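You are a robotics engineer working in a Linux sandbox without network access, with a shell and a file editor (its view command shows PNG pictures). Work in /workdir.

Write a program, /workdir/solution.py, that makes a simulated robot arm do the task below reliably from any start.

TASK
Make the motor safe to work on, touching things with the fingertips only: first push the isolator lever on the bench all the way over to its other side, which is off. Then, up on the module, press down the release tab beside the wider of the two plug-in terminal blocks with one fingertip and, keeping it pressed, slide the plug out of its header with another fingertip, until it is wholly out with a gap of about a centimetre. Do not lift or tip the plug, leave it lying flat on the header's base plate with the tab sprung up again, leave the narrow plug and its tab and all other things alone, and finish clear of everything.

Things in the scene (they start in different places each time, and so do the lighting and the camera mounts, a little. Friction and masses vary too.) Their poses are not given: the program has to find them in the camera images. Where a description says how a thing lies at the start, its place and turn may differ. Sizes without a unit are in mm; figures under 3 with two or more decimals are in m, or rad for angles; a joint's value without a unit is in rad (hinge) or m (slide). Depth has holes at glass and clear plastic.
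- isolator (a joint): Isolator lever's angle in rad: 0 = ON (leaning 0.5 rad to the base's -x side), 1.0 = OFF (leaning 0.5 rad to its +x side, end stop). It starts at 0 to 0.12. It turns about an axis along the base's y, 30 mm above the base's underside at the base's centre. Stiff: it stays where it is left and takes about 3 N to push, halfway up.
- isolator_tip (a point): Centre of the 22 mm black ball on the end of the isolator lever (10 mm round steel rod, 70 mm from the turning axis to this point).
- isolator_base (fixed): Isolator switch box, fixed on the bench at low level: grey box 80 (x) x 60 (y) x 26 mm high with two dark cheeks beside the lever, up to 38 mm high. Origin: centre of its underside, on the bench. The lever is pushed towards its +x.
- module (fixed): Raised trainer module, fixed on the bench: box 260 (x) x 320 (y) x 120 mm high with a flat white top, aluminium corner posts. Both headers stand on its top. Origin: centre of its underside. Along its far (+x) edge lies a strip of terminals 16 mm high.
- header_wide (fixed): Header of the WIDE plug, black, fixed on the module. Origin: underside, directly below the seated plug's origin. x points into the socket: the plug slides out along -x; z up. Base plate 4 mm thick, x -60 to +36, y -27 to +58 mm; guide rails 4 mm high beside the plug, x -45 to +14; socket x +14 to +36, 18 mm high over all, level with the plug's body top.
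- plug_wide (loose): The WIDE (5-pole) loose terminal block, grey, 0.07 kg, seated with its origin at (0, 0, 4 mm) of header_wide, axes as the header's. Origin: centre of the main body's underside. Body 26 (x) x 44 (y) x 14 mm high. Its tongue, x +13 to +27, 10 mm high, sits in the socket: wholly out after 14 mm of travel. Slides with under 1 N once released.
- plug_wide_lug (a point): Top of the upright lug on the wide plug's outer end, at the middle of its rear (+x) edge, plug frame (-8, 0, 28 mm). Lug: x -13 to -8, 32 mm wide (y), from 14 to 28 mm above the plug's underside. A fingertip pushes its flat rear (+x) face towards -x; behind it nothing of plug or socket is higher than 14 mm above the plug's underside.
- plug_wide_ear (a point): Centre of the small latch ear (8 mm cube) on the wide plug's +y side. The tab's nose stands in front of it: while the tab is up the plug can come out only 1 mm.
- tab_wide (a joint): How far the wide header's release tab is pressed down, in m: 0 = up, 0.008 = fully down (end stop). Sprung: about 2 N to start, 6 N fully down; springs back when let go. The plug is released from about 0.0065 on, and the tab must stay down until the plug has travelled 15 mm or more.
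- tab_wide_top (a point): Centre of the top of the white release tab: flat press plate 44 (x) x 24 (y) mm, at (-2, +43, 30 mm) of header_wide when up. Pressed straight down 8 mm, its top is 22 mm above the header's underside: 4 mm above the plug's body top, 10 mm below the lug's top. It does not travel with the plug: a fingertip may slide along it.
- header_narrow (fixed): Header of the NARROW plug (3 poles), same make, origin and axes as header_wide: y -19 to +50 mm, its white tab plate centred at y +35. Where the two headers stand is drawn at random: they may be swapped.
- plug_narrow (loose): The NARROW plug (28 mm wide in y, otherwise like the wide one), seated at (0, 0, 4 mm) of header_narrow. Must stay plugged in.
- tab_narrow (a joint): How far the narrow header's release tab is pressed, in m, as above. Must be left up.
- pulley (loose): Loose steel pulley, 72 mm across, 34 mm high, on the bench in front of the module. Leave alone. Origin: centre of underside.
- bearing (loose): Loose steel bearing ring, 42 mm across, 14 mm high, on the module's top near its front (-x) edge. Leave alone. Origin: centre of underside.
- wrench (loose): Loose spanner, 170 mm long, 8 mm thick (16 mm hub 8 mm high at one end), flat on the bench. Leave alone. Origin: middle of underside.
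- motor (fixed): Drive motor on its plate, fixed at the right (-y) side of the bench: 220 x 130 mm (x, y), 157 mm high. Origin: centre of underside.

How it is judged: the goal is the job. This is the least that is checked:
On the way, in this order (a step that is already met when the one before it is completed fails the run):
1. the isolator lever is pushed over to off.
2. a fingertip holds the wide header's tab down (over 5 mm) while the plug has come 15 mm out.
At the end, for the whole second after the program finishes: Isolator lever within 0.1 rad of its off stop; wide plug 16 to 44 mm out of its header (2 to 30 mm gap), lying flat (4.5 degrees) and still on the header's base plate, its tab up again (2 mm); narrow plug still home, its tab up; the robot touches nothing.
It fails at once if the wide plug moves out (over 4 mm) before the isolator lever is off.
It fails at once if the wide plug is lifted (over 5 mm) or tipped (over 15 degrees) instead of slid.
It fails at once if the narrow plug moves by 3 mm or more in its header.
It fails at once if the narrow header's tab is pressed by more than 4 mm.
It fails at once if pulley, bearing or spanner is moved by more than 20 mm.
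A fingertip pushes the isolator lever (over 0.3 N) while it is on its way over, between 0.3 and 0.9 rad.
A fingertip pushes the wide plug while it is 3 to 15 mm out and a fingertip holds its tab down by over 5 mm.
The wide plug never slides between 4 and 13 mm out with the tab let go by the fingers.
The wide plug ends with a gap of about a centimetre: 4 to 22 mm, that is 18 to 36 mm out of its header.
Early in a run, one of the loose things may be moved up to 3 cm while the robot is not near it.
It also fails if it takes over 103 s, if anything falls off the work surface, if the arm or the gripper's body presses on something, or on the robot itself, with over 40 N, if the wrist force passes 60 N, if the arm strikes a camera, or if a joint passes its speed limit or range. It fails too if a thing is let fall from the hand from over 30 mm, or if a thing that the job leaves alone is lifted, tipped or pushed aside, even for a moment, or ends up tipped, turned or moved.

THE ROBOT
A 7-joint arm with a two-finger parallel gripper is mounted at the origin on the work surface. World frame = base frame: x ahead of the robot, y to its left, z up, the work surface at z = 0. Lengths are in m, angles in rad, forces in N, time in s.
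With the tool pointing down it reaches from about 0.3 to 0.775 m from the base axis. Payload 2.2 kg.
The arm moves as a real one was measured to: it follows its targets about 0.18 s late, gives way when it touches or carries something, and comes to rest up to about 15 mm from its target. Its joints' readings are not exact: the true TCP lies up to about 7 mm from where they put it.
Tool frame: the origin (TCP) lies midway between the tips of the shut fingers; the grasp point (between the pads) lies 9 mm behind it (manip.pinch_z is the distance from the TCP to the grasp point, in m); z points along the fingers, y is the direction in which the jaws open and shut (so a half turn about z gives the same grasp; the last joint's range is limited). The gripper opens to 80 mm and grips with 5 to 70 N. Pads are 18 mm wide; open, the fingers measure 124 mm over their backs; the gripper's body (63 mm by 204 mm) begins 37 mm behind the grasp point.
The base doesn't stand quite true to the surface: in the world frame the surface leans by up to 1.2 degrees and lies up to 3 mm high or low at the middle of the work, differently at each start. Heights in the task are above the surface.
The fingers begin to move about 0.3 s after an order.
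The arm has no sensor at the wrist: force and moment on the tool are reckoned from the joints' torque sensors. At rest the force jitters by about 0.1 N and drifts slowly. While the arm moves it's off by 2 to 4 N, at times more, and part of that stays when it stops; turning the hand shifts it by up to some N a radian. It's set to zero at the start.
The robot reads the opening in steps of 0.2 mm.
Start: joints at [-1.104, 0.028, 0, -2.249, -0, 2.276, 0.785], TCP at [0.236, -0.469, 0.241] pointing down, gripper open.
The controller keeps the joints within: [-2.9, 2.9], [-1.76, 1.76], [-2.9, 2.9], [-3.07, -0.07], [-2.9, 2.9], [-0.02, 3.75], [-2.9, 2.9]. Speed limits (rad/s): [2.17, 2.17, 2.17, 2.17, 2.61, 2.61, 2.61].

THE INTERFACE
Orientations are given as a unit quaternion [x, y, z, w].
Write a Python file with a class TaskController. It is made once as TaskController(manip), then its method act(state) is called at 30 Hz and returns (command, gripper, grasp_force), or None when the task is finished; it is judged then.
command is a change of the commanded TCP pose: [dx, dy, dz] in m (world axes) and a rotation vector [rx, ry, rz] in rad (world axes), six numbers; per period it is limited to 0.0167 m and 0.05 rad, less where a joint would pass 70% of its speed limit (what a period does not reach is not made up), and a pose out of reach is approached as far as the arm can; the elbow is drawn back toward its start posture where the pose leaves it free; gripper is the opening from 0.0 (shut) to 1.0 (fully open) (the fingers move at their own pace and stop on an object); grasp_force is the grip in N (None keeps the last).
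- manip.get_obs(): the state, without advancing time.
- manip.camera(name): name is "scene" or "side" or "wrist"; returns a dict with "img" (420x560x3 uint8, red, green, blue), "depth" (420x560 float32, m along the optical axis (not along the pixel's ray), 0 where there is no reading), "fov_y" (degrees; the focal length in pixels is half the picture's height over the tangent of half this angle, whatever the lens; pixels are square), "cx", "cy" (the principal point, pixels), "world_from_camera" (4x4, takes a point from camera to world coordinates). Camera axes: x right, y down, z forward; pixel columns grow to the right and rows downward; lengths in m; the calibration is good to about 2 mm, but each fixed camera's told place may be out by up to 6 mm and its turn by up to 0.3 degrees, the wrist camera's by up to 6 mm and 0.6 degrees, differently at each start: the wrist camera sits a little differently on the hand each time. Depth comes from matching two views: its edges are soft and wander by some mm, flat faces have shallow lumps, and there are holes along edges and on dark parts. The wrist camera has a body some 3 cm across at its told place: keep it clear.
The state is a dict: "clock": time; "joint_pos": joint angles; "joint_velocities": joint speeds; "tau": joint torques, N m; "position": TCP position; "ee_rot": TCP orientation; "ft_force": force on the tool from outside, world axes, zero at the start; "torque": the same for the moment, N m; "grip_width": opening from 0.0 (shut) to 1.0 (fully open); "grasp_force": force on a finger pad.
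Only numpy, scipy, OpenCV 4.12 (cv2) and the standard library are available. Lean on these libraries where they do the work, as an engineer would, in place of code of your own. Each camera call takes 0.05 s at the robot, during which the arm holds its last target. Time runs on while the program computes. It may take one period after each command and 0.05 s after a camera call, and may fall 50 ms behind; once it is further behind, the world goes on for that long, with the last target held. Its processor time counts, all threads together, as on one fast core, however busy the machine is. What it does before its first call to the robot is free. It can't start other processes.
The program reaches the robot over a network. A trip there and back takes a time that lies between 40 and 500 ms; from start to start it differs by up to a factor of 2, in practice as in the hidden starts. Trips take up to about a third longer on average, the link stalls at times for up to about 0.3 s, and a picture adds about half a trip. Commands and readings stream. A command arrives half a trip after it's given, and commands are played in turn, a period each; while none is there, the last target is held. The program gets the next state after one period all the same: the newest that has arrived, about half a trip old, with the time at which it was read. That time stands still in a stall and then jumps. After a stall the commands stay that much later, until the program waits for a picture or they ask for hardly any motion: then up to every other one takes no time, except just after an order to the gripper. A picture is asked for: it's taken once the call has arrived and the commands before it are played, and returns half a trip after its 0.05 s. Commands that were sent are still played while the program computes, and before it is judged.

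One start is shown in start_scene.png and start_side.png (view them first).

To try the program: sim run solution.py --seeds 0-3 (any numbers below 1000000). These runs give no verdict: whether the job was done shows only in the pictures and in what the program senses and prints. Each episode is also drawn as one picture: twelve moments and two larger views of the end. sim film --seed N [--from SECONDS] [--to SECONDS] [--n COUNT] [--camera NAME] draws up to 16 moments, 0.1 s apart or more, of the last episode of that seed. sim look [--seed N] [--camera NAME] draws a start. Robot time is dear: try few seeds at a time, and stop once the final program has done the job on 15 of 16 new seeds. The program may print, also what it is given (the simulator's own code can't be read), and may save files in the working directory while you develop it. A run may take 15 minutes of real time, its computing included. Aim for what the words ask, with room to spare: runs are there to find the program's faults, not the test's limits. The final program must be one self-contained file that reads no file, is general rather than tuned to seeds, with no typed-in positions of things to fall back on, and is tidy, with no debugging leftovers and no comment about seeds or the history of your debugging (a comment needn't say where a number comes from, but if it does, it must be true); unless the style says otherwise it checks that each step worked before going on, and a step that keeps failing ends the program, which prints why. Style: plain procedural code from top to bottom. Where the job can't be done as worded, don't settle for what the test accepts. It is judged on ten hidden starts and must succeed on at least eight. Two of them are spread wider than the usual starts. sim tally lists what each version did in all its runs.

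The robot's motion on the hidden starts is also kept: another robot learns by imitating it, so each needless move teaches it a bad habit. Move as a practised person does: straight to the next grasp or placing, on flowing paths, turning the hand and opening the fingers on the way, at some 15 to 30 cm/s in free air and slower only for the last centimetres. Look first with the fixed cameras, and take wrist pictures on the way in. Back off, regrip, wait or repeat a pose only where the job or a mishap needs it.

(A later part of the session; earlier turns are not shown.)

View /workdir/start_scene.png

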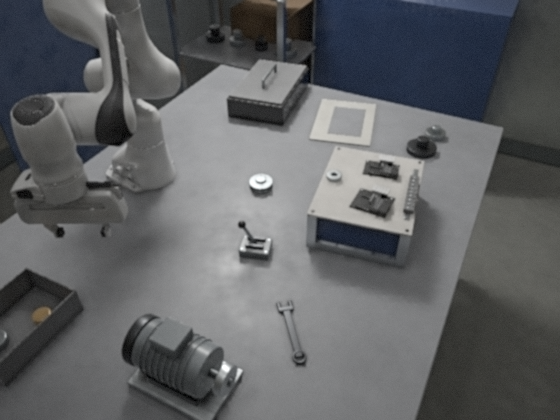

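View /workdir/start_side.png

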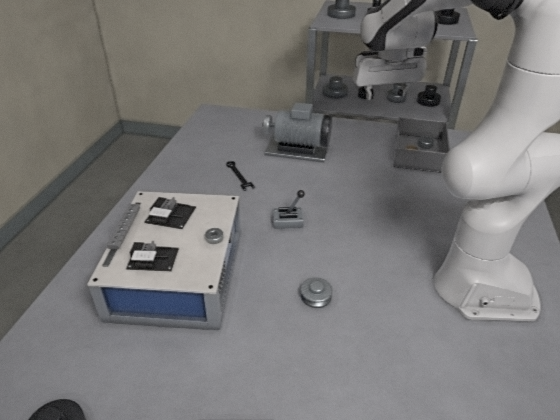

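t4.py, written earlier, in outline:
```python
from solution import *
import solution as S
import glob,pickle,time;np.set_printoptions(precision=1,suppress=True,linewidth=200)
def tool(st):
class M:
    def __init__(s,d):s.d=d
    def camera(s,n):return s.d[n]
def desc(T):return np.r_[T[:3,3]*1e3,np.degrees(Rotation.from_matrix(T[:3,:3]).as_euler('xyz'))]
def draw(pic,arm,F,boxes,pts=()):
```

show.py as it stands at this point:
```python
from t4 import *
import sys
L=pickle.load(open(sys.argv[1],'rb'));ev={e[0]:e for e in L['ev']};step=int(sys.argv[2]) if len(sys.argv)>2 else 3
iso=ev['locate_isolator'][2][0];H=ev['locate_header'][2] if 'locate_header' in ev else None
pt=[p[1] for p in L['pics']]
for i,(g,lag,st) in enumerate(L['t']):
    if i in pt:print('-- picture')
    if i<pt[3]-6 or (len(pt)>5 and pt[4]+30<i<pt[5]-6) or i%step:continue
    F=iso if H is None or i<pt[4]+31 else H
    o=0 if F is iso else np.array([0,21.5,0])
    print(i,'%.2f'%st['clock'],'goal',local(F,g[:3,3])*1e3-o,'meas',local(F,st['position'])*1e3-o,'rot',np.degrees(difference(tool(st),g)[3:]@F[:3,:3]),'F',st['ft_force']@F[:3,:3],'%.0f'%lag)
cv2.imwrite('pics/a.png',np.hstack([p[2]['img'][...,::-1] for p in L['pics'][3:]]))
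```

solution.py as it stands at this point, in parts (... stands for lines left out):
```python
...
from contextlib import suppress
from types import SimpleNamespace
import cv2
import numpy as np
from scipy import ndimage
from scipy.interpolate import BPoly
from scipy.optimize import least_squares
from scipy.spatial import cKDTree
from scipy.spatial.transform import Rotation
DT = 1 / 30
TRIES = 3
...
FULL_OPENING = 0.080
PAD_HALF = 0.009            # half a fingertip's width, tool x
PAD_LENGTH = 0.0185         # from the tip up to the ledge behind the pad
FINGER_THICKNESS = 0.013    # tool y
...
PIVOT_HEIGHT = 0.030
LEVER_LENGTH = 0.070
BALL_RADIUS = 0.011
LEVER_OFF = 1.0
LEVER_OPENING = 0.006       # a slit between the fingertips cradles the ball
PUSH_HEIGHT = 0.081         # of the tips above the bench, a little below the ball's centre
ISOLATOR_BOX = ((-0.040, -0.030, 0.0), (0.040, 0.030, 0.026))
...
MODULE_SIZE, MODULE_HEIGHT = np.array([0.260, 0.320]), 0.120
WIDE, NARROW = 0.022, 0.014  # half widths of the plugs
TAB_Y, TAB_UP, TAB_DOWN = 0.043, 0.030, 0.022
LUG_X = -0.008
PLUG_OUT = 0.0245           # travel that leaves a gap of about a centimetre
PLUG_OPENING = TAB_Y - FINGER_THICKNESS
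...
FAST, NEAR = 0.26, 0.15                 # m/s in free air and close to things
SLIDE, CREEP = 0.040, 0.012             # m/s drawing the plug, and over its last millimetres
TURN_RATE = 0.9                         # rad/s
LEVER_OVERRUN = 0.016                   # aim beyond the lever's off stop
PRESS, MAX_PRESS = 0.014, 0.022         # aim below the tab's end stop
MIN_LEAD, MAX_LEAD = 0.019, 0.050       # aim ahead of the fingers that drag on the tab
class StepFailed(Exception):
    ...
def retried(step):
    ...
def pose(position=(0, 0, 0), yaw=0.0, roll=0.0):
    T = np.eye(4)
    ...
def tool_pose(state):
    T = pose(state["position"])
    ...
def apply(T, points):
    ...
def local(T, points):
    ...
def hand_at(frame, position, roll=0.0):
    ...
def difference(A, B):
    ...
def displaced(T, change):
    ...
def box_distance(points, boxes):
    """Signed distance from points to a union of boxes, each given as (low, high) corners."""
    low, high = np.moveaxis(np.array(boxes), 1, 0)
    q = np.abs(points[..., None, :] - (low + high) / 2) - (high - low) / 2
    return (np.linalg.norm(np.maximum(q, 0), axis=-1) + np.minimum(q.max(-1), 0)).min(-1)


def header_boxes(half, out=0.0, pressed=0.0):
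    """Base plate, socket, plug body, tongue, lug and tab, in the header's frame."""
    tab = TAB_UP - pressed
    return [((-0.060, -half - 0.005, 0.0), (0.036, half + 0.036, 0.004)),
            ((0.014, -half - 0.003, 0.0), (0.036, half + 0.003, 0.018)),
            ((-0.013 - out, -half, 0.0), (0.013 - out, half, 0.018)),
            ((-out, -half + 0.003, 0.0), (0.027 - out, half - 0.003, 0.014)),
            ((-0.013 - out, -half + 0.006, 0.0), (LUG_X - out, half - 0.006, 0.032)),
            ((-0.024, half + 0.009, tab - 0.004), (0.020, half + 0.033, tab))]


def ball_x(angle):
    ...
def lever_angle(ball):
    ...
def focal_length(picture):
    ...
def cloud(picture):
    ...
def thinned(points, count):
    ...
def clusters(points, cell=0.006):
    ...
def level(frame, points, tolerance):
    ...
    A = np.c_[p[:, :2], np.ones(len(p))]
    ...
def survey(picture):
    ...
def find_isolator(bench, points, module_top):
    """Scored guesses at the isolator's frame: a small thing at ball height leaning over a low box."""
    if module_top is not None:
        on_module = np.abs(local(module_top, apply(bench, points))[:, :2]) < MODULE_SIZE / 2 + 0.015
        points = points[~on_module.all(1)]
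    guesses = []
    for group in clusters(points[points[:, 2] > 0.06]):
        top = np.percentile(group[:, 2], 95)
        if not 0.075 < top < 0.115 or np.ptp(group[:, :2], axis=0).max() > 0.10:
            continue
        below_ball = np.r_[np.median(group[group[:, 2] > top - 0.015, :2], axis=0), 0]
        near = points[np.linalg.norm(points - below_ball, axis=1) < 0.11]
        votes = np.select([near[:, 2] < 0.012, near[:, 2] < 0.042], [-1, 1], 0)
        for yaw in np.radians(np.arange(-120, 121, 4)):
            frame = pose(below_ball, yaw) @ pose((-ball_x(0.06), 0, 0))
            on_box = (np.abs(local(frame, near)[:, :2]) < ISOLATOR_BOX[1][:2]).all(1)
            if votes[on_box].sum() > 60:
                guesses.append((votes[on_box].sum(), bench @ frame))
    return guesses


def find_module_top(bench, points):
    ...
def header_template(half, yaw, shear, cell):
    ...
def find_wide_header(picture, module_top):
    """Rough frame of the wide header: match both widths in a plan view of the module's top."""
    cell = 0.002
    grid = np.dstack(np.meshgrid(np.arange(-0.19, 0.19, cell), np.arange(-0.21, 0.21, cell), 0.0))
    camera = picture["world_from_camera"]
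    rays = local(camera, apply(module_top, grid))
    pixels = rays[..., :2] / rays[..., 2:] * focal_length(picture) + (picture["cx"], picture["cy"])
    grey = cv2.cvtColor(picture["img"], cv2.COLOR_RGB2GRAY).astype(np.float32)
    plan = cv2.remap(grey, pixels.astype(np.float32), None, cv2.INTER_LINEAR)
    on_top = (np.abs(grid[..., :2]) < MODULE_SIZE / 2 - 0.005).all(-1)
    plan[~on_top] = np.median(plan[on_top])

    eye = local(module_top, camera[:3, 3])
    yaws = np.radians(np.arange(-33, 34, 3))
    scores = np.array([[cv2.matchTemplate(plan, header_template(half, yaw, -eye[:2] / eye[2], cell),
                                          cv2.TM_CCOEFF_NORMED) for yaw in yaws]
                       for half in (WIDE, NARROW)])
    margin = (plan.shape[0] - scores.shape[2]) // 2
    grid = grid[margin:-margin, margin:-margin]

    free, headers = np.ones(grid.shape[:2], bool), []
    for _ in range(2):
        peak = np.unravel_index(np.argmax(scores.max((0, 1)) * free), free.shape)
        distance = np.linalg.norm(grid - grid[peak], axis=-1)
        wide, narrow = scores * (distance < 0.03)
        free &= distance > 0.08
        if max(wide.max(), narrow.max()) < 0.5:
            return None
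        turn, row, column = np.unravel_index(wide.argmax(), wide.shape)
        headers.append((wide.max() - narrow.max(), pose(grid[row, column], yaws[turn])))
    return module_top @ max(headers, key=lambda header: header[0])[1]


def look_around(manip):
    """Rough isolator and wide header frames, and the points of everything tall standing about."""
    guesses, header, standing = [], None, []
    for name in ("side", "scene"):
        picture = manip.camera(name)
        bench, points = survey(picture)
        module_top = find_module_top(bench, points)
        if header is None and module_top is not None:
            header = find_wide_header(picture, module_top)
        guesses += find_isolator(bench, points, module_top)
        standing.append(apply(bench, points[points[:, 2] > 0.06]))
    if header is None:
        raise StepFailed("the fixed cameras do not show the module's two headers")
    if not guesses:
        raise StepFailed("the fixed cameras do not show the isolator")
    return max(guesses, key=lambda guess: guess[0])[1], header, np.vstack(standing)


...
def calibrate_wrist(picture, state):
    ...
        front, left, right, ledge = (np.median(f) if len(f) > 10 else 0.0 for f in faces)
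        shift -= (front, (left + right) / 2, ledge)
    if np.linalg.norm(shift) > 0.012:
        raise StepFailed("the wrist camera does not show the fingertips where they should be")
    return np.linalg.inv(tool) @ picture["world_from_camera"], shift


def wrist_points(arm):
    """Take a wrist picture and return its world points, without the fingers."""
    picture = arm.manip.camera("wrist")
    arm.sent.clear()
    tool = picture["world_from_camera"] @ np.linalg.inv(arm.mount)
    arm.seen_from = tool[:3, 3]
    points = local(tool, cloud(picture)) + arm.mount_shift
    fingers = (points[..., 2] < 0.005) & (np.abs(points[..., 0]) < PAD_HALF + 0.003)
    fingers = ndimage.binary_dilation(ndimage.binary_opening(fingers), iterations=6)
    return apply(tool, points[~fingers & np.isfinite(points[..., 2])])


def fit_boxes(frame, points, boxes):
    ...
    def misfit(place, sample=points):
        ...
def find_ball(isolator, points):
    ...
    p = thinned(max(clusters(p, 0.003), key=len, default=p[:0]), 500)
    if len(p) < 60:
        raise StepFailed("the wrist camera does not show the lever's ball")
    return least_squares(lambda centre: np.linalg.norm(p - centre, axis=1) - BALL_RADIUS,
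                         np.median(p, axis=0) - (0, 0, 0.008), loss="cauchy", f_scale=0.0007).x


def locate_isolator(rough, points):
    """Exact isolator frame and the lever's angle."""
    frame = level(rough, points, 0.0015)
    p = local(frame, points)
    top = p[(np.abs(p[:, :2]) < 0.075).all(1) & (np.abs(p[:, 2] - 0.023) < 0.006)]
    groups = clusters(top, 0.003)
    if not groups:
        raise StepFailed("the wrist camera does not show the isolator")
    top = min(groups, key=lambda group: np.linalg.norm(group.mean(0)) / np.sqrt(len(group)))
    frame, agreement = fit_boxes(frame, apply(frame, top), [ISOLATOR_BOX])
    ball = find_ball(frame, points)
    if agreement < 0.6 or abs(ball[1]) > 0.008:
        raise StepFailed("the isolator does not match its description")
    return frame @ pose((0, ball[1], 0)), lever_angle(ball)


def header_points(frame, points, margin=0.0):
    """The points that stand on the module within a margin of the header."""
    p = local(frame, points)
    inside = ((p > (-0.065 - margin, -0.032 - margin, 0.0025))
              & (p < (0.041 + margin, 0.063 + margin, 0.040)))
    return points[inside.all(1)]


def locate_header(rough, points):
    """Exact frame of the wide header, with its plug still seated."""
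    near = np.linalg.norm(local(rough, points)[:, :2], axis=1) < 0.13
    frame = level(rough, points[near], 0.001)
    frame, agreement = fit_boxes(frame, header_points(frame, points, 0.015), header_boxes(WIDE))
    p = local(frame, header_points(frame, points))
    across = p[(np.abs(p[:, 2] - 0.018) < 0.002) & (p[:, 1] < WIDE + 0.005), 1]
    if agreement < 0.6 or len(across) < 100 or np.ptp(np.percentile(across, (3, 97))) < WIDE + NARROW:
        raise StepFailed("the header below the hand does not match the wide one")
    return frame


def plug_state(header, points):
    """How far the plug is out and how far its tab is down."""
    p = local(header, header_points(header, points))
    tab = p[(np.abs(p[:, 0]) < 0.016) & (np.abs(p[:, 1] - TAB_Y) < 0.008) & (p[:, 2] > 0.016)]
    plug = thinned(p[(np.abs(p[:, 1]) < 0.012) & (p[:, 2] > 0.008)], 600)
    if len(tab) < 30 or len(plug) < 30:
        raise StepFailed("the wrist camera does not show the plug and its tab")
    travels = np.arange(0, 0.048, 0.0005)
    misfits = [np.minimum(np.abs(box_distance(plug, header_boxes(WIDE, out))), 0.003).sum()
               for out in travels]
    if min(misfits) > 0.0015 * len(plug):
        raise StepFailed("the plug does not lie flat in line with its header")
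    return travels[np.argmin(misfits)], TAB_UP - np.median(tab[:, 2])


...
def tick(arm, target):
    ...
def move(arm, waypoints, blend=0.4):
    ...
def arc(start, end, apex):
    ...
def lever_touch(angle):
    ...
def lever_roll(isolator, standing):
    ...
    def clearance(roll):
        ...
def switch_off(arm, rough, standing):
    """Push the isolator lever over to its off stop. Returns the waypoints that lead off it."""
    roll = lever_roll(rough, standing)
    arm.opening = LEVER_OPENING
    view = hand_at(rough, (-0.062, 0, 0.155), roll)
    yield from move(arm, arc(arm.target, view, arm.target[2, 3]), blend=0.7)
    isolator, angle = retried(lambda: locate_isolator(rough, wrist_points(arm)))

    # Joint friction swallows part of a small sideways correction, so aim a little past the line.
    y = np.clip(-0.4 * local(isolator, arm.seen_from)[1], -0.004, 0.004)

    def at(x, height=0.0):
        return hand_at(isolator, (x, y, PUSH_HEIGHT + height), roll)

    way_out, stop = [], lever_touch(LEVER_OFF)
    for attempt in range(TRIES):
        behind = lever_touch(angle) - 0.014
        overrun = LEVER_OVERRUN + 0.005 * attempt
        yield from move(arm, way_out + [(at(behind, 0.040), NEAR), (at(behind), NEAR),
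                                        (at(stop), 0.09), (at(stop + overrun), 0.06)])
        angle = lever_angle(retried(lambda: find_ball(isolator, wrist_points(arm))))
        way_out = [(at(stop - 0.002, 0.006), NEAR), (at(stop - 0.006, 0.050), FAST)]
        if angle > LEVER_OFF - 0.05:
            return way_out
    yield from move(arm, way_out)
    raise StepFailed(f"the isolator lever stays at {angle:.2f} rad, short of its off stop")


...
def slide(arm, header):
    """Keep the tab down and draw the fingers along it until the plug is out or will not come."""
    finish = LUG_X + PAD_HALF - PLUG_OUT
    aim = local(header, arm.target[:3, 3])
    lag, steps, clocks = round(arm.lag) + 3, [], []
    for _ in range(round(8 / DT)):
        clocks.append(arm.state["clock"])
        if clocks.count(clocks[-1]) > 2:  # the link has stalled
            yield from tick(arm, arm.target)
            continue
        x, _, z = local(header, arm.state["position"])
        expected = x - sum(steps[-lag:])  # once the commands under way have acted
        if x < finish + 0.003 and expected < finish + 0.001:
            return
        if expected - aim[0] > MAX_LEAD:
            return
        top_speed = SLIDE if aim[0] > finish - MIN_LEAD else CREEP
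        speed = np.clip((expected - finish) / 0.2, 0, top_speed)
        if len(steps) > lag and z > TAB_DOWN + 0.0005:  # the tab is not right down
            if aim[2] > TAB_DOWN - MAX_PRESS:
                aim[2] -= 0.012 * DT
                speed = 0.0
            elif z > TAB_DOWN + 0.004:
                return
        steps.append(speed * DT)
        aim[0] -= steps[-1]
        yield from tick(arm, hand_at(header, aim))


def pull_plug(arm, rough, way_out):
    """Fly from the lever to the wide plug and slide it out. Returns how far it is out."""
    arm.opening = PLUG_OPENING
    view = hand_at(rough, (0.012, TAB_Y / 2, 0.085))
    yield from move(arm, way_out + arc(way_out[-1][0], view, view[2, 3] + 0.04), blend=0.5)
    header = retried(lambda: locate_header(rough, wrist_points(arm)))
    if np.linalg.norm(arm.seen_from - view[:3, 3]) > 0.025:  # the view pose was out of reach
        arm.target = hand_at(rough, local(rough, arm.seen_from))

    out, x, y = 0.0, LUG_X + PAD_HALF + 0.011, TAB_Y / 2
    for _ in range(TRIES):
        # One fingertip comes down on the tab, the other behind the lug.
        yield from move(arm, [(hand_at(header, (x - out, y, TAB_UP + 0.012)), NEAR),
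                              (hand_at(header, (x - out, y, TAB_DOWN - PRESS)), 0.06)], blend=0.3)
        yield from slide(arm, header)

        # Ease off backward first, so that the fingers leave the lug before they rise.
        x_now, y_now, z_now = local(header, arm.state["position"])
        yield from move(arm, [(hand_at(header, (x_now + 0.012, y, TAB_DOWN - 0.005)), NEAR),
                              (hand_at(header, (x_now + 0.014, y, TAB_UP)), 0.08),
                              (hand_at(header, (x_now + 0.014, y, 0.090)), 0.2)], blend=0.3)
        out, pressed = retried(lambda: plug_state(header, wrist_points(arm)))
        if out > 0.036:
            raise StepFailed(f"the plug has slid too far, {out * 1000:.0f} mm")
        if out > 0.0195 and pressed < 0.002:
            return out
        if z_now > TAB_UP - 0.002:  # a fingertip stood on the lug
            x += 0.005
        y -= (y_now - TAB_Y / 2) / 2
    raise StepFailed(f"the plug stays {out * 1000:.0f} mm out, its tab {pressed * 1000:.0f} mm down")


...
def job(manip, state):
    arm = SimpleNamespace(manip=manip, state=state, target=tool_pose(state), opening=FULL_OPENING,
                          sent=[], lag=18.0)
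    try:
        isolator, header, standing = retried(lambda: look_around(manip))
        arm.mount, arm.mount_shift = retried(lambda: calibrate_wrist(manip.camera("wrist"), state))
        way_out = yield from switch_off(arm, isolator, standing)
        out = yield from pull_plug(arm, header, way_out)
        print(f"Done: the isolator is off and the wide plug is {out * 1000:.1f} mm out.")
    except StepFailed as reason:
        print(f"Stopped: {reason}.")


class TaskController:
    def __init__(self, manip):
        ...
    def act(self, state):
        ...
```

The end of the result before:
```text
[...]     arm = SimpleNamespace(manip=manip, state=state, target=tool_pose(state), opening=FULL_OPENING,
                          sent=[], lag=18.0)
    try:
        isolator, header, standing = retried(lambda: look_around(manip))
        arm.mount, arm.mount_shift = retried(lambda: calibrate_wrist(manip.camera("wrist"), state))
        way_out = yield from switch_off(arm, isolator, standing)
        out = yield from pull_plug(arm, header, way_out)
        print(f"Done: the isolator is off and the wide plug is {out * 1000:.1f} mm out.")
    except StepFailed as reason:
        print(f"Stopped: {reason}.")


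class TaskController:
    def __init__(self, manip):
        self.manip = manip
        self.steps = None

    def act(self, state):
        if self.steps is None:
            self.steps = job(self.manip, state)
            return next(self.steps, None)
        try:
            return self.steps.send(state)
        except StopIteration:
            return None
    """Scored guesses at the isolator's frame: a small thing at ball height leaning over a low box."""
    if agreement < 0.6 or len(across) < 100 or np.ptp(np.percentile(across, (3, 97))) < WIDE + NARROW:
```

```bash
cd /workdir; cat ed.py - > e4.py <<'E'
rep("def header_boxes(half, out=0.0, pressed=0.0):","def header_boxes(half, out=0.0):")
rep("    tab = TAB_UP - pressed\n","")
rep("half + 0.009, tab - 0.004), (0.020, half + 0.033, tab))","half + 0.009, TAB_UP - 0.004), (0.020, half + 0.033, TAB_UP))")
rep("Scored guesses at the isolator's frame: a small thing at ball height leaning over a low box.","Scored guesses at the isolator's frame: a small thing at ball height over a low box.")
rep('''    if agreement < 0.6 or len(across) < 100 or np.ptp(np.percentile(across, (3, 97))) < WIDE + NARROW:
''','''    width = np.ptp(np.percentile(across, (3, 97))) if len(across) > 100 else 0.0
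    if agreement < 0.6 or width < 0.039:
''')
rep('''    if np.linalg.norm(arm.seen_from''','''    if np.linalg.norm(arm.seen_from''')
rep('''        if expected - aim[0] > MAX_LEAD:
''','''        if expected - aim[0] > MAX_LEAD:  # the plug is stuck
''')
rep('''    arm = SimpleNamespace(manip=manip, state=state, target=tool_pose(state), opening=FULL_OPENING,
                          sent=[], lag=18.0)''','''    """The whole task, as a generator that yields commands and is sent the states."""
    arm = SimpleNamespace(manip=manip, state=state, target=tool_pose(state), opening=FULL_OPENING,
                          sent=[], lag=18.0, mount=None, mount_shift=None, seen_from=None)''')
open('solution.py','w').write(s)
sh=open('shim.py').read()
a=s.replace("overrun = LEVER_OVERRUN + 0.005 * attempt","overrun = LEVER_OVERRUN if attempt else -0.01").replace("(at(stop), 0.09)","(at(stop-0.015), 0.09)").replace("LUG_X + PAD_HALF + 0.011, TAB","LUG_X + PAD_HALF - 0.003, TAB")
open('f1.py','w').write(a+sh)
open('f2.py','w').write(s.replace("max(headers, key","min(headers, key").replace("    if agreement < 0.6 or width","    print(agreement,width)\n    if agreement < 0.6 or width")+sh)
E
python3 e4.py; python3 - <<'E'
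import solution as S,pickle,glob,numpy as np
from t4 import M
src=open('solution.py').read().replace("    if agreement < 0.6 or width","    print(round(agreement,2),round(width,4),end=' | ')\n    if agreement < 0.6 or width").replace("    if agreement < 0.6 or abs","    print(round(agreement,2),round(ball[1],4),end=' | ')\n    if agreement < 0.6 or abs").replace("    if min(misfits) >","    print(round(min(misfits)/len(plug),5))\n    if min(misfits) >")
g={};exec(src,g)
for f in glob.glob('data/run*')+glob.glob('old/run_4*'):
    L=pickle.load(open(f,'rb'));ev={e[0]:e for e in L['ev']};ri,rh,_=ev['look_around'][2]
    def pts(k):return g['wrist_points'](S.SimpleNamespace(manip=M({'wrist':L['pics'][k][2]}),sent=[],mount=L['cal'][0],mount_shift=L['cal'][1]))
    g['locate_isolator'](ri,pts(3));H=g['locate_header'](rh,pts(5));g['plug_state'](H,pts(6))
E
mv data/run_* old; sim run f1.py --seeds 14; sim run f2.py --seeds 15
```

```text
0.96 0.0004 | 0.92 0.0445 | 0.00055
0.97 0.0006 | 0.92 0.0439 | 0.00049
0.97 0.0009 | 0.92 0.0438 | 0.00048
0.96 0.0005 | 0.92 0.0444 | 0.00054
0.97 0.0001 | 0.93 0.0444 | 0.00056
0.96 0.0008 | 0.92 0.0443 | 0.00057
0.97 0.0009 | 0.92 0.0438 | 0.00052
0.97 0.0004 | 0.91 0.0438 | 0.00053
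0.96 0.0002 | 0.94 0.044 | 0.00051
0.96 0.0007 | 0.94 0.0439 | 0.00052
0.97 0.0001 | 0.93 0.0436 | 0.0006
0.97 -0.0008 | 0.93 0.0442 | 0.00049
0.96 0.0008 | 0.92 0.0435 | 0.0005
seed 14: ran (20.76 s, 0.17 s of it while the program computed)
  peaks (forces smoothed over 0.04 s; joint_speed as a share of its limit): {'wrist_N': 11.17, 'joint_speed': 0.25}
  printed:
    Done: the isolator is off and the wide plug is 25.0 mm out.
    data/run_4365046548.pkl [('lever_roll', -0.2), ('lever_angle', 0.017), ('lever_angle', 0.6649), ('lever_angle', 1.0123), ('plug_state', [0.025, 0.0001])]
seed 14 drawn, picture: /workdir/pics/film_31_14.png
1 run
seed 15: ran (13.42 s, 0.26 s of it while the program computed)
  peaks (forces smoothed over 0.04 s; joint_speed as a share of its limit): {'wrist_N': 5.15, 'joint_speed': 0.25}
  printed:
    0.9145704793545325 0.029638299081249164
    0.9143135345666992 0.02965153701792325
    0.9151720794958798 0.02951853527113408
    Stopped: the header below the hand does not match the wide one.
    data/run_4385564086.pkl [('lever_roll', 0), ('lever_angle', 0.2159), ('lever_angle', 1.0654)]
seed 15 drawn, picture: /workdir/pics/film_32_15.png
1 run
```

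```bash
cd /workdir; python3 show.py data/run_4365046548.pkl 5 | tail -38 | head -24; cat > t5.py <<'E'
from t4 import *
ims=[]
for f in glob.glob('data/run*')+glob.glob('old/run_4*'):
    L=pickle.load(open(f,'rb'));ev={e[0]:e for e in L['ev']};ri,rh,_=ev['look_around'][2]
    def arm(k):return SimpleNamespace(manip=M({'wrist':L['pics'][k][2]}),sent=[],mount=L['cal'][0],mount_shift=L['cal'][1])
    P=wrist_points(arm(3));F,a=locate_isolator(ri,P);b=find_ball(F,P);b2=find_ball(F,wrist_points(arm(4)))
    print(f,'%.3f %.3f'%(a,lever_angle(b2)),'r %.1f %.1f'%(np.hypot(b[0],b[2]-.03)*1e3,np.hypot(b2[0],b2[2]-.03)*1e3),desc(F))
    if lever_angle(b2)>1.03:ims.append(np.vstack([draw(L['pics'][k][2],arm(k),F,[ISOLATOR_BOX])[:,400:950][:h] for k,h in((3,560),(4,840))]))
if ims:cv2.imwrite('pics/a.png',np.hstack(ims[:4]))
E
python3 t5.py
```

View /workdir/pics/a.png

```text
200 11.42 goal [ -84.  -173.3   94.1] meas [-135.  -280.5  -29.8] rot [ -5.    1.5 -11.2] F [ 1.   0.7 -4.1] 22
205 11.58 goal [ -63.2 -135.9  100.7] meas [-133.7 -285.5    6.6] rot [ -7.3   1.4 -14.4] F [ 0.6  0.6 -2.2] 22
210 11.78 goal [-42.3 -98.2 103.6] meas [-121.5 -267.9   52.8] rot [ -8.3   1.4 -16.1] F [-1.2 -2.1 -1.6] 22
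215 11.95 goal [-21.5 -60.3 102.8] meas [-100.5 -231.4   78.7] rot [ -8.5   1.4 -16.6] F [ 2.1 -0.6 -2.5] 22
220 12.10 goal [ -2.1 -24.6  95.9] meas [ -81.5 -195.9   89.8] rot [ -8.5   1.4 -16.9] F [ 0.4  1.3 -1.3] 22
225 12.28 goal [ 9.9 -2.4 85.8] meas [ -59.  -153.3   97.1] rot [ -7.6   1.3 -15.1] F [ 0.1 -1.1 -0.3] 21
230 12.43 goal [12.6  2.9 81.6] meas [ -41.8 -120.6  100.4] rot [ -6.4   1.1 -12.5] F [ 2.4  2.4 -1.1] 21
-- picture
235 13.51 goal [12.6  3.  81.1] meas [12.2  3.2 83.6] rot [-1.1  0.9 -1. ] F [-0.2  1.9  0.1] 21
240 13.66 goal [ 8.2  2.1 69.4] meas [12.2  3.2 83.6] rot [-0.9  1.1 -0.9] F [-0.4  1.8  0.2] 21
245 13.82 goal [ 0.2  0.5 47.3] meas [12.2  3.2 83.6] rot [-0.4  1.5 -0.8] F [-0.2  1.8  0. ] 21
250 14.01 goal [-2.  -0.  33.9] meas [12.2  3.2 83.6] rot [-0.3  1.6 -0.7] F [-0.1  1.7  0.2] 21
255 14.12 goal [-2.   0.  23.9] meas [12.2  3.  83.6] rot [-0.3  1.6 -0.8] F [ 0.1  2.  -0. ] 21
260 14.35 goal [-2.   0.  13.9] meas [11.1  0.9 77.9] rot [-0.4  1.3 -0.9] F [ 3.2  0.5 -0.2] 21
265 14.51 goal [-2.   0.   8.2] meas [ 5.6 -0.2 58.9] rot [-0.3  0.9 -1.1] F [ 0.5  2.5 -1. ] 21
270 14.68 goal [-4.7  0.   8. ] meas [ 0.6 -0.4 39.1] rot [-0.2  0.8 -1.3] F [ 0.3 -0.9  1. ] 21
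275 14.80 goal [-11.3   0.    8. ] meas [-0.1 -0.2 31.5] rot [-0.1  0.8 -1.3] F [-0.6  0.1 -2. ] 21
280 14.97 goal [-18.   0.   8.] meas [ 0.3 -0.  26.3] rot [-0.2  0.6 -1.3] F [-0.3  0.4  4.1] 21
285 15.17 goal [-22.6   0.    8. ] meas [ 0.3  0.1 21.9] rot [-0.3  0.5 -1.2] F [-1.  -0.4  6.1] 21
290 15.33 goal [-24.5   0.    8. ] meas [ 0.3  0.1 20.7] rot [-0.3  0.5 -1.2] F [-2.1  1.   9.5] 21
295 15.50 goal [-25.9   0.    8. ] meas [ 0.2  0.1 20.7] rot [-0.4  0.3 -1.1] F [0.8 1.4 9.9] 21
300 15.68 goal [-30.   0.   8.] meas [ 0.   0.1 20.8] rot [-0.7 -0.2 -1. ] F [3.5 1.1 8.9] 21
305 15.84 goal [-35.5   0.    8. ] meas [-0.1  0.2 20.9] rot [-0.9 -0.9 -1.1] F [5.  2.1 8.6] 21
310 16.00 goal [-41.1   0.    8. ] meas [-0.2  0.2 20.9] rot [-1.  -1.2 -1.1] F [5.5 3.  7.2] 21
data/run_4385564086.pkl 0.216 1.065 r 67.5 73.7 [ 518.  -345.9   -3.     0.3   -0.1  -36.9]
data/run_4365046548.pkl 0.017 0.665 r 69.2 68.7 [ 474.5 -384.3    7.6   -0.9   -1.4  -14.1]
old/run_4178315545.pkl 0.074 1.045 r 69.6 72.0 [ 481.5 -304.2    0.8   -0.6   -0.3   26.1]
old/run_4178569264.pkl 0.051 0.986 r 69.7 68.6 [ 541.8 -353.5    5.9   -0.9   -0.1  -41.4]
old/run_4003337459.pkl 0.095 1.016 r 69.8 70.3 [ 462.2 -241.6   -0.3   -0.3   -1.5   -5. ]
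old/run_4001974084.pkl 0.016 1.035 r 69.4 71.5 [ 573.  -327.1   -1.1   -0.4   -0.2   25.3]
old/run_4278259811.pkl 0.013 0.999 r 70.4 70.5 [ 606.9 -235.7    6.6   -1.7   -0.6    8.3]
old/run_4260506838.pkl 0.094 1.017 r 69.3 70.1 [ 446.9 -336.3    4.4   -0.5    0.4   -7.9]
old/run_4179925989.pkl 0.068 1.042 r 69.3 71.6 [ 415.5 -313.4    4.1   -1.4    0.6   16. ]
old/run_4257271133.pkl 0.074 1.045 r 69.6 72.0 [ 481.5 -304.2    0.8   -0.6   -0.3   26.1]
old/run_4280209945.pkl 0.026 1.040 r 69.6 71.6 [ 421.4 -320.8    2.9   -0.7    0.6   34.7]
old/run_4003081814.pkl 0.022 0.997 r 70.2 69.9 [ 480.2 -226.4    6.4   -1.3    0.3  -11.1]
old/run_4262147002.pkl -0.004 0.993 r 70.2 69.1 [ 612.6 -220.9    3.7   -1.5    0.5   25. ]
old/run_4004571144.pkl 0.009 0.986 r 69.9 68.6 [ 552.8 -345.3    1.    -0.5   -0.7  -21.9]
old/run_4262404823.pkl 0.010 0.999 r 70.6 70.7 [ 526.8 -367.1    3.    -2.1   -0.7   -1.9]
```

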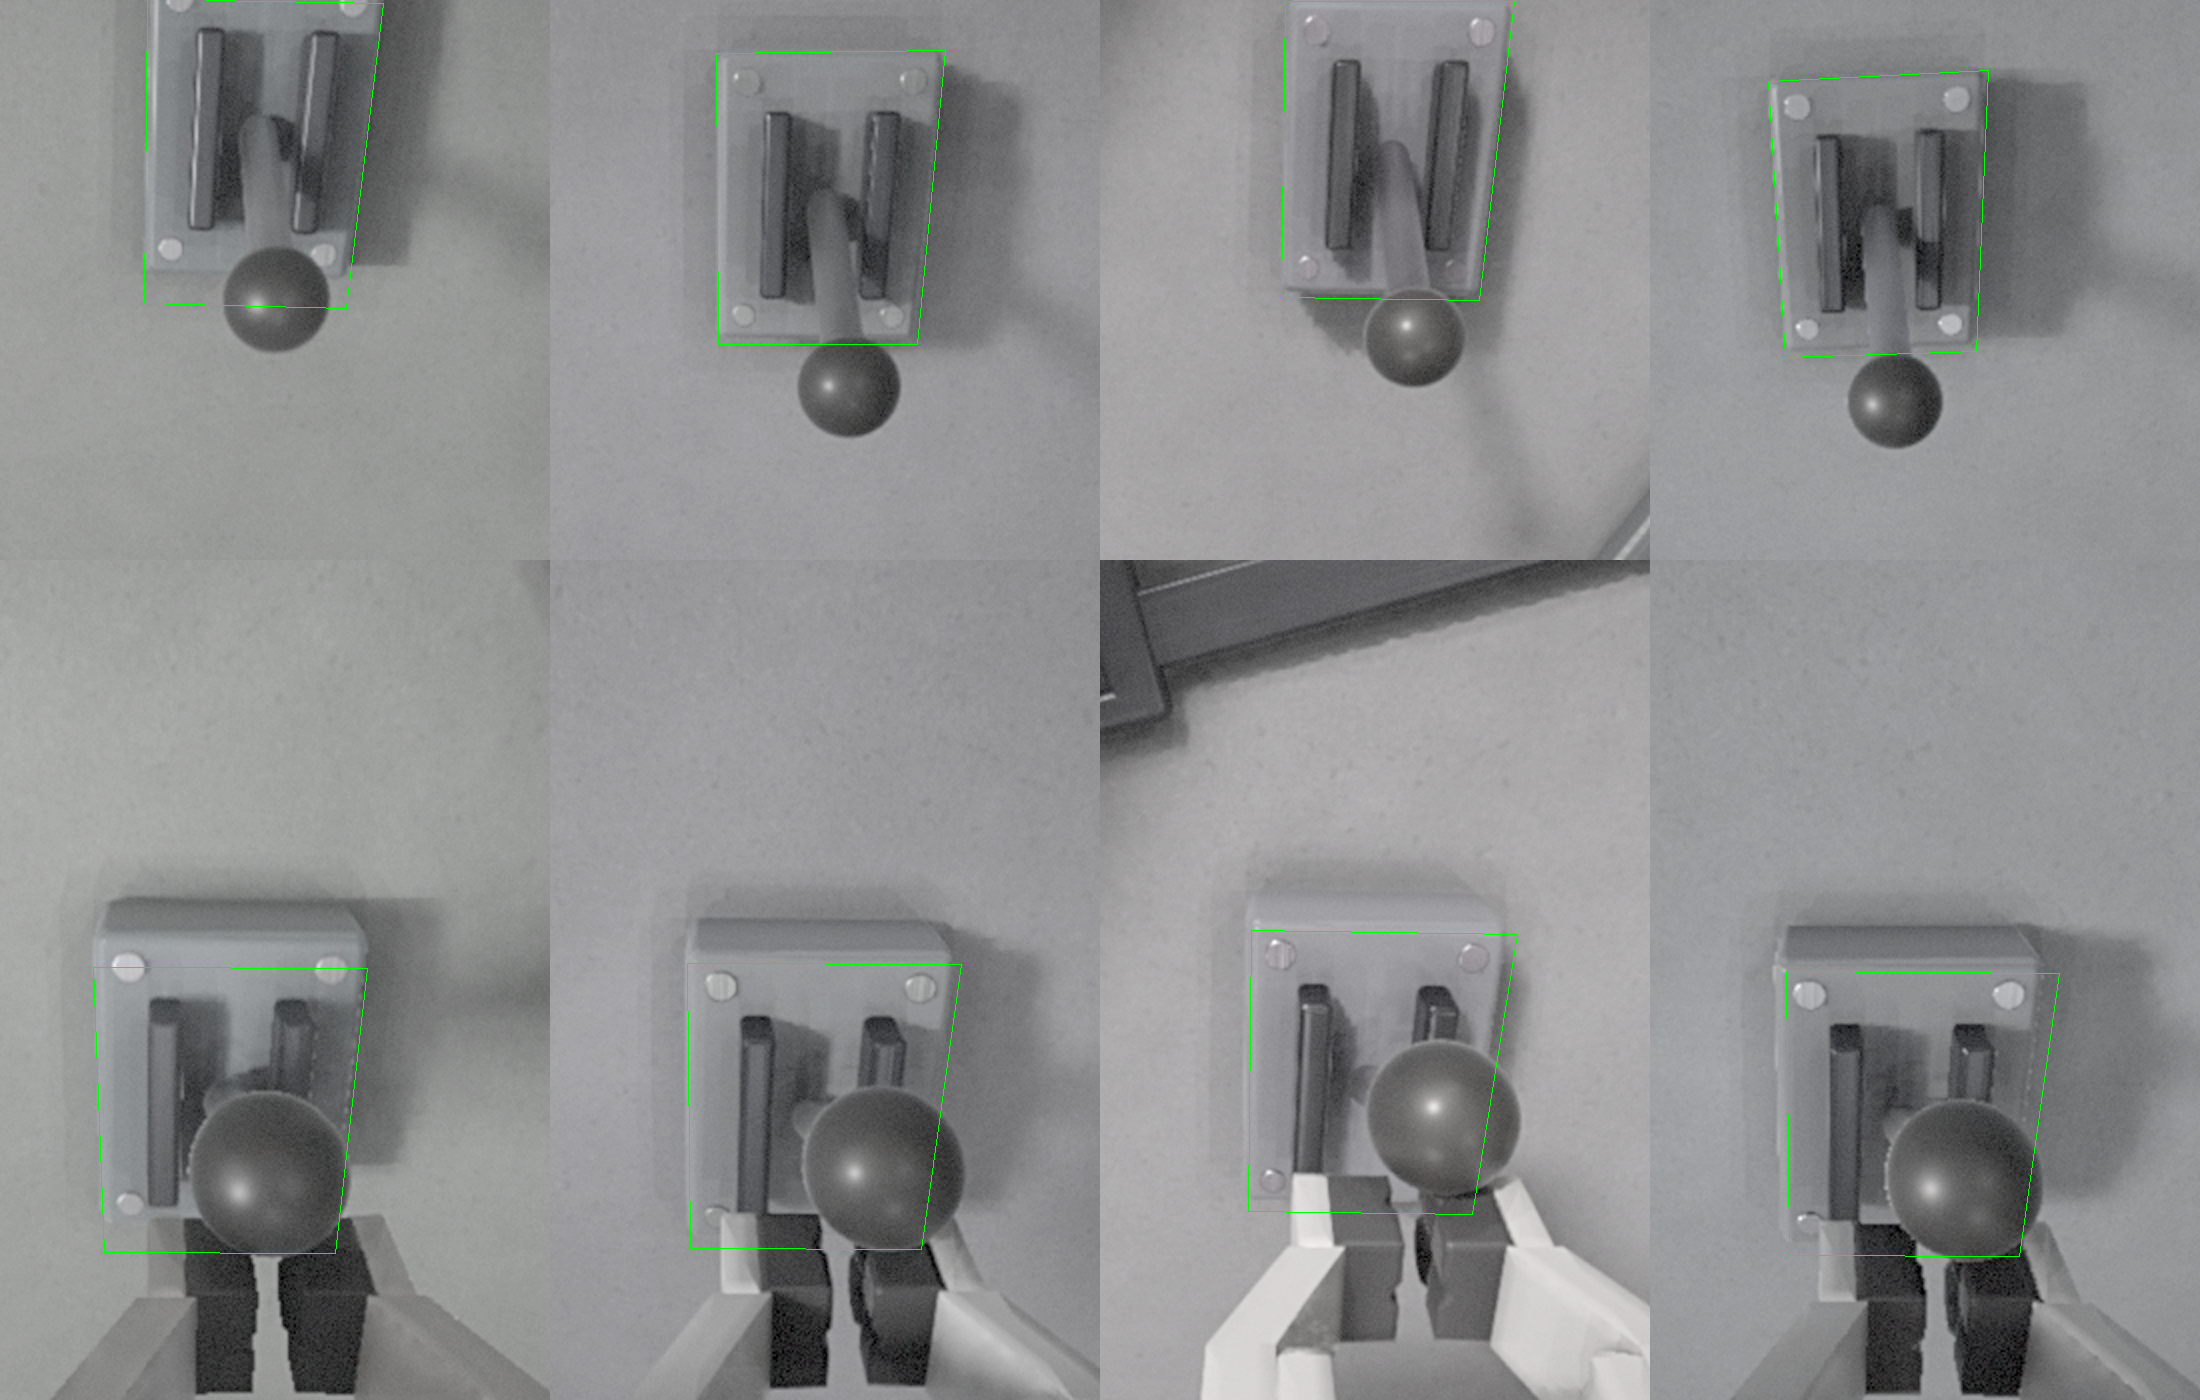

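```bash
cd /workdir; cat ed.py - > e5.py <<'E'
rep('''def locate_isolator(''','''def align_on_edge(isolator, points, side):
    """Shift the isolator's frame along x onto the near (-1) or far (+1) edge of its box."""
    p = local(isolator, points)
    half_length, _, height = ISOLATOR_BOX[1]
    top = p[(np.abs(p - (0, 0, height)) < (half_length + 0.020, 0.026, 0.003)).all(1)]
    if len(top) < 300:
        raise StepFailed("the wrist camera does not show the isolator's box")
    return isolator @ pose((side * (np.percentile(side * top[:, 0], 99) - half_length), 0, 0))


def locate_isolator(''')
rep('''[ISOLATOR_BOX])
    ball =''','''[ISOLATOR_BOX])
    frame = align_on_edge(frame, points, -1)  # the far edge may lie outside the picture
    ball =''')
rep('''def header_points(''','''def pushed_lever_angle(isolator, points):
    """The lever's angle seen from the end of the push, where the fingers hide the near edge."""
    return lever_angle(find_ball(align_on_edge(isolator, points, 1), points))


def header_points(''')
rep("angle = lever_angle(retried(lambda: find_ball(isolator, wrist_points(arm))))","angle = retried(lambda: pushed_lever_angle(isolator, wrist_points(arm)))")
rep("(-0.062, 0, 0.155)","(-0.057, 0, 0.155)")
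open('solution.py','w').write(s)
E
python3 e5.py; sed -i 's/b2=find_ball(F,wrist_points(arm(4)))/P2=wrist_points(arm(4));b2=find_ball(align_on_edge(F,P2,1),P2)/' t5.py; python3 t5.py
```

```text
data/run_4385564086.pkl 0.062 0.946 r 71.1 70.2 [ 526.1 -351.9   -3.     0.3   -0.1  -36.9]
data/run_4365046548.pkl -0.040 0.667 r 70.9 68.7 [ 477.9 -385.1    7.6   -0.9   -1.4  -14.1]
old/run_4178315545.pkl 0.020 0.997 r 71.1 70.6 [ 484.6 -302.8    0.8   -0.6   -0.3   26.1]
old/run_4178569264.pkl 0.020 1.004 r 70.6 69.1 [ 543.2 -354.7    5.9   -0.9   -0.1  -41.4]
old/run_4003337459.pkl 0.042 1.004 r 71.2 69.9 [ 465.6 -241.9   -0.2   -0.3   -1.5   -5. ]
old/run_4001974084.pkl -0.039 0.996 r 71.1 70.3 [ 576.1 -325.6   -1.1   -0.4   -0.2   25.3]
old/run_4278259811.pkl -0.010 0.999 r 71.1 70.5 [ 608.3 -235.5    6.6   -1.7   -0.6    8.3]
old/run_4260506838.pkl 0.039 0.999 r 70.8 69.6 [ 450.3 -336.8    4.4   -0.5    0.4   -7.9]
old/run_4179925989.pkl 0.016 0.997 r 70.8 70.3 [ 418.6 -312.5    4.    -1.4    0.6   16. ]
old/run_4257271133.pkl 0.020 0.997 r 71.1 70.6 [ 484.6 -302.8    0.8   -0.6   -0.3   26.1]
old/run_4280209945.pkl -0.023 0.994 r 71.0 70.3 [ 423.9 -319.1    2.9   -0.7    0.6   34.7]
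old/run_4003081814.pkl -0.004 1.002 r 70.9 70.0 [ 481.8 -226.8    6.4   -1.3    0.3  -11.1]
old/run_4262147002.pkl -0.026 0.998 r 70.8 69.3 [ 613.8 -220.3    3.7   -1.5    0.5   25. ]
old/run_4004571144.pkl -0.021 1.005 r 70.8 69.1 [ 554.5 -346.     1.1   -0.5   -0.7  -21.9]
old/run_4262404823.pkl -0.021 0.994 r 71.5 70.5 [ 528.6 -367.2    3.1   -2.1   -0.7   -1.9]
```

```bash
cd /workdir; mv data/run_* old; sed 's/LUG_X + PAD_HALF + 0.011, TAB/LUG_X + PAD_HALF - 0.007, TAB/; s/x += 0.005/x += 0.018/' solution.py | cat - shim.py > f1.py; sim run f1.py --seeds 15; python3 show.py data/run_*.pkl 8 | tail -52
```

```text
seed 15: ran (21.29 s, 0.26 s of it while the program computed)
  peaks (forces smoothed over 0.04 s; joint_speed as a share of its limit): {'wrist_N': 18.63, 'joint_speed': 0.25}
  printed:
    Done: the isolator is off and the wide plug is 23.0 mm out.
    data/run_4462157476.pkl [('lever_roll', 0), ('lever_angle', 0.0565), ('lever_angle', 1.0003), ('plug_state', [0.0, -0.0002]), ('plug_state', [0.023, -0.0003])]
seed 15 drawn, picture: /workdir/pics/film_33_15.png
1 run
-- picture
56 3.36 goal [-60.3   5.4 151.6] meas [-88.8 -40.1 209.4] rot [ 0.2  0.  -3.7] F [-2.1 -1.4  4.2] 16
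-- picture
64 4.33 goal [-60.4   5.  150.1] meas [-66.6   7.  152.8] rot [0.7 0.5 0.1] F [-3.8 -1.8  0.2] 16
72 4.59 goal [-63.3  -1.6 122.7] meas [-66.6   7.1 152.8] rot [ 1.3  1.  -1.8] F [-3.8 -1.8  0.2] 16
80 4.87 goal [-61.5  -3.3  87.3] meas [-66.6   6.4 152.3] rot [ 1.3  1.1 -2.3] F [-2.9 -0.2  0.3] 16
88 5.13 goal [-41.2  -3.3  81. ] meas [-63.9   1.9 133.2] rot [ 0.7  0.6 -1.9] F [-1.6 -0.7  3.5] 16
96 5.40 goal [-17.2  -3.3  81. ] meas [-65.   -0.8  92.9] rot [ 0.6  0.7 -1.6] F [-2.1 -2.4  1.3] 16
104 5.66 goal [ 6.5 -3.3 81. ] meas [-53.   -0.3  82.7] rot [ 0.5  0.2 -1.6] F [-2.  -0.1  0.9] 16
112 5.92 goal [24.5 -3.3 81. ] meas [-33.   -0.4  89.5] rot [ 0.3 -0.1 -1.6] F [-3.9 -2.9  4.5] 16
120 6.20 goal [29.6 -3.3 81. ] meas [-8.1 -0.6 90.6] rot [ 0.1 -0.2 -1.5] F [-5.9  0.5  4.6] 16
-- picture
128 7.19 goal [26.4 -3.3 82.5] meas [11.4 -0.9 86.5] rot [-0.4  1.2 -1.1] F [-10.2  -0.2   6.4] 16
136 7.46 goal [ 10.6  -2.2 112.8] meas [11.4 -0.9 86.5] rot [-0.4  1.2 -1.2] F [-10.3  -0.2   6.4] 16
144 7.71 goal [ -5.8  20.1 168.5] meas [11.4 -4.  86.5] rot [-0.7  1.2 -2.4] F [-12.   -4.5   7.8] 16
152 7.99 goal [-35.5  71.5 200.5] meas [14.1 -6.9 98.2] rot [-1.1  0.5 -4.7] F [-1.8 -1.4 -1.2] 16
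208 9.84 goal [ 1.5  5.  82.5] meas [  7.  -64.9 104.3] rot [-0.  -0.2 -2.2] F [-3.9 -0.   1.8] 16
-- picture
216 10.73 goal [-0.8  3.5 70. ] meas [-4.7  2.7 83.8] rot [ 0.5  1.  -0.2] F [-3.1 -0.5  0.8] 16
224 10.97 goal [-5.9  0.1 37.8] meas [-4.8  2.9 83.7] rot [ 0.6  1.6 -1.2] F [-4.2 -0.6  1. ] 16
232 11.28 goal [-6.  -0.  21.6] meas [-3.   3.5 75.4] rot [ 0.5  1.3 -1.1] F [-3.3 -1.7  4.4] 16
240 11.53 goal [-6.  -0.   8.6] meas [-5.1  2.2 42.4] rot [ 0.4  1.1 -0.7] F [-3.9 -0.3  1.5] 16
248 11.80 goal [-11.3  -0.    8. ] meas [-4.6  2.4 31.1] rot [ 0.4  0.8 -0.6] F [-5.2 -2.  10.6] 16
256 12.07 goal [-20.9  -0.    8. ] meas [-4.7  2.4 30.8] rot [ 0.1  0.7 -0.5] F [-8.6 -3.2 17.4] 16
264 12.33 goal [-23.8  -0.    8. ] meas [-4.9  2.5 30.8] rot [-0.1  0.2 -0.4] F [-5. -4. 18.] 16
272 12.61 goal [-23.8  -0.    4.8] meas [-5.6  2.6 31. ] rot [ 0.1 -0.8 -0.3] F [-1.5 -3.1 17.7] 16
280 12.87 goal [-23.8  -0.    1.6] meas [-5.9  2.7 31. ] rot [ 0.1 -1.2 -0.2] F [ 0.2 -3.3 16.3] 16
288 13.10 goal [-23.5  -0.   -0.2] meas [-6.   2.7 30.9] rot [ 0.  -1.4 -0.1] F [-0.2 -3.1 18.9] 16
296 13.37 goal [-1.  -0.  13.5] meas [-5.6  2.7 30.9] rot [-0.1 -1.6 -0.1] F [-1.1 -3.6 19.5] 16
304 13.65 goal [ 8.  -0.  41.8] meas [-5.5  2.7 30.8] rot [-0.2 -1.7 -0. ] F [-2.2 -2.3 19.6] 16
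312 13.93 goal [ 8.   0.  86.9] meas [-4.7  2.3 31.4] rot [-0.2 -1.5 -0.4] F [-6.9  0.6  5.8] 16
-- picture
320 14.79 goal [ 8.1 -0.  88.9] meas [ 9.3 -0.5 89.7] rot [-0.8 -0.9 -1.1] F [-3.1 -0.5  1. ] 16
328 15.06 goal [10.7 -0.9 57.7] meas [ 9.3 -0.8 89.6] rot [-0.9 -0.9 -1.1] F [-3.2 -1.1  1.4] 16
336 15.32 goal [12.  -1.3 32.3] meas [ 9.3 -1.  89.1] rot [-0.9 -0.8 -1.1] F [-3.3 -0.7  2. ] 16
344 15.57 goal [12.  -1.3 16.3] meas [ 9.8 -1.9 70.7] rot [-1.1 -0.2 -1.1] F [-2.5 -0.2  1.4] 16
352 15.86 goal [12.  -1.3  8. ] meas [12.5 -2.2 34. ] rot [-1.1  0.3 -1.1] F [-4.   0.8  2.7] 16
360 16.11 goal [ 2.7 -1.3  8. ] meas [12.7 -2.  24.4] rot [-1.1  0.3 -1. ] F [-5.4 -1.4  7.2] 16
368 16.38 goal [-8.  -1.3  8. ] meas [12.6 -1.9 21.5] rot [-1.1  0.1 -0.9] F [-7.4 -3.  11.1] 16
376 16.66 goal [-18.7  -1.3   8. ] meas [12.4 -1.9 21.4] rot [-0.9 -0.3 -0.8] F [-2.6 -4.1 12.2] 16
384 16.89 goal [-29.3  -1.3   8. ] meas [12.1 -1.7 21.3] rot [-0.6 -1.2 -0.8] F [ 3.7 -3.6 10. ] 16
392 17.18 goal [-39.8  -1.3   8. ] meas [ 8.8 -0.9 21.3] rot [-0.2 -1.9 -0.6] F [ 4.8 -2.   7.8] 16
400 17.46 goal [-44.3  -1.3   8. ] meas [-2.   0.9 21.3] rot [-0.1 -1.9 -0.1] F [ 3.1 -2.6  9.8] 16
408 17.73 goal [-45.5  -1.3   8. ] meas [-12.2   1.7  21.4] rot [ 0.  -1.9  0.2] F [ 4.6 -1.3  9. ] 16
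416 17.96 goal [-47.2  -1.3   8. ] meas [-18.2   1.8  21.4] rot [ 0.1 -1.9  0.4] F [ 3.6 -0.2  9.3] 16
424 18.24 goal [-47.6  -1.3   8. ] meas [-20.7   1.8  21.4] rot [ 0.1 -1.9  0.5] F [ 3.8 -0.6 11.1] 16
432 18.52 goal [-25.8  -1.3  13.1] meas [-22.2   1.8  21.3] rot [ 0.1 -1.9  0.5] F [ 3.5 -0.4 10.4] 16
440 18.78 goal [-7.  -1.3 31. ] meas [-23.    1.8  21.3] rot [ 0.1 -1.9  0.5] F [ 3.  -0.   9.5] 16
448 19.04 goal [-6.6 -1.3 78.8] meas [-22.5   1.6  22.3] rot [ 0.1 -1.6  0.2] F [-6.3  1.   7. ] 16
```

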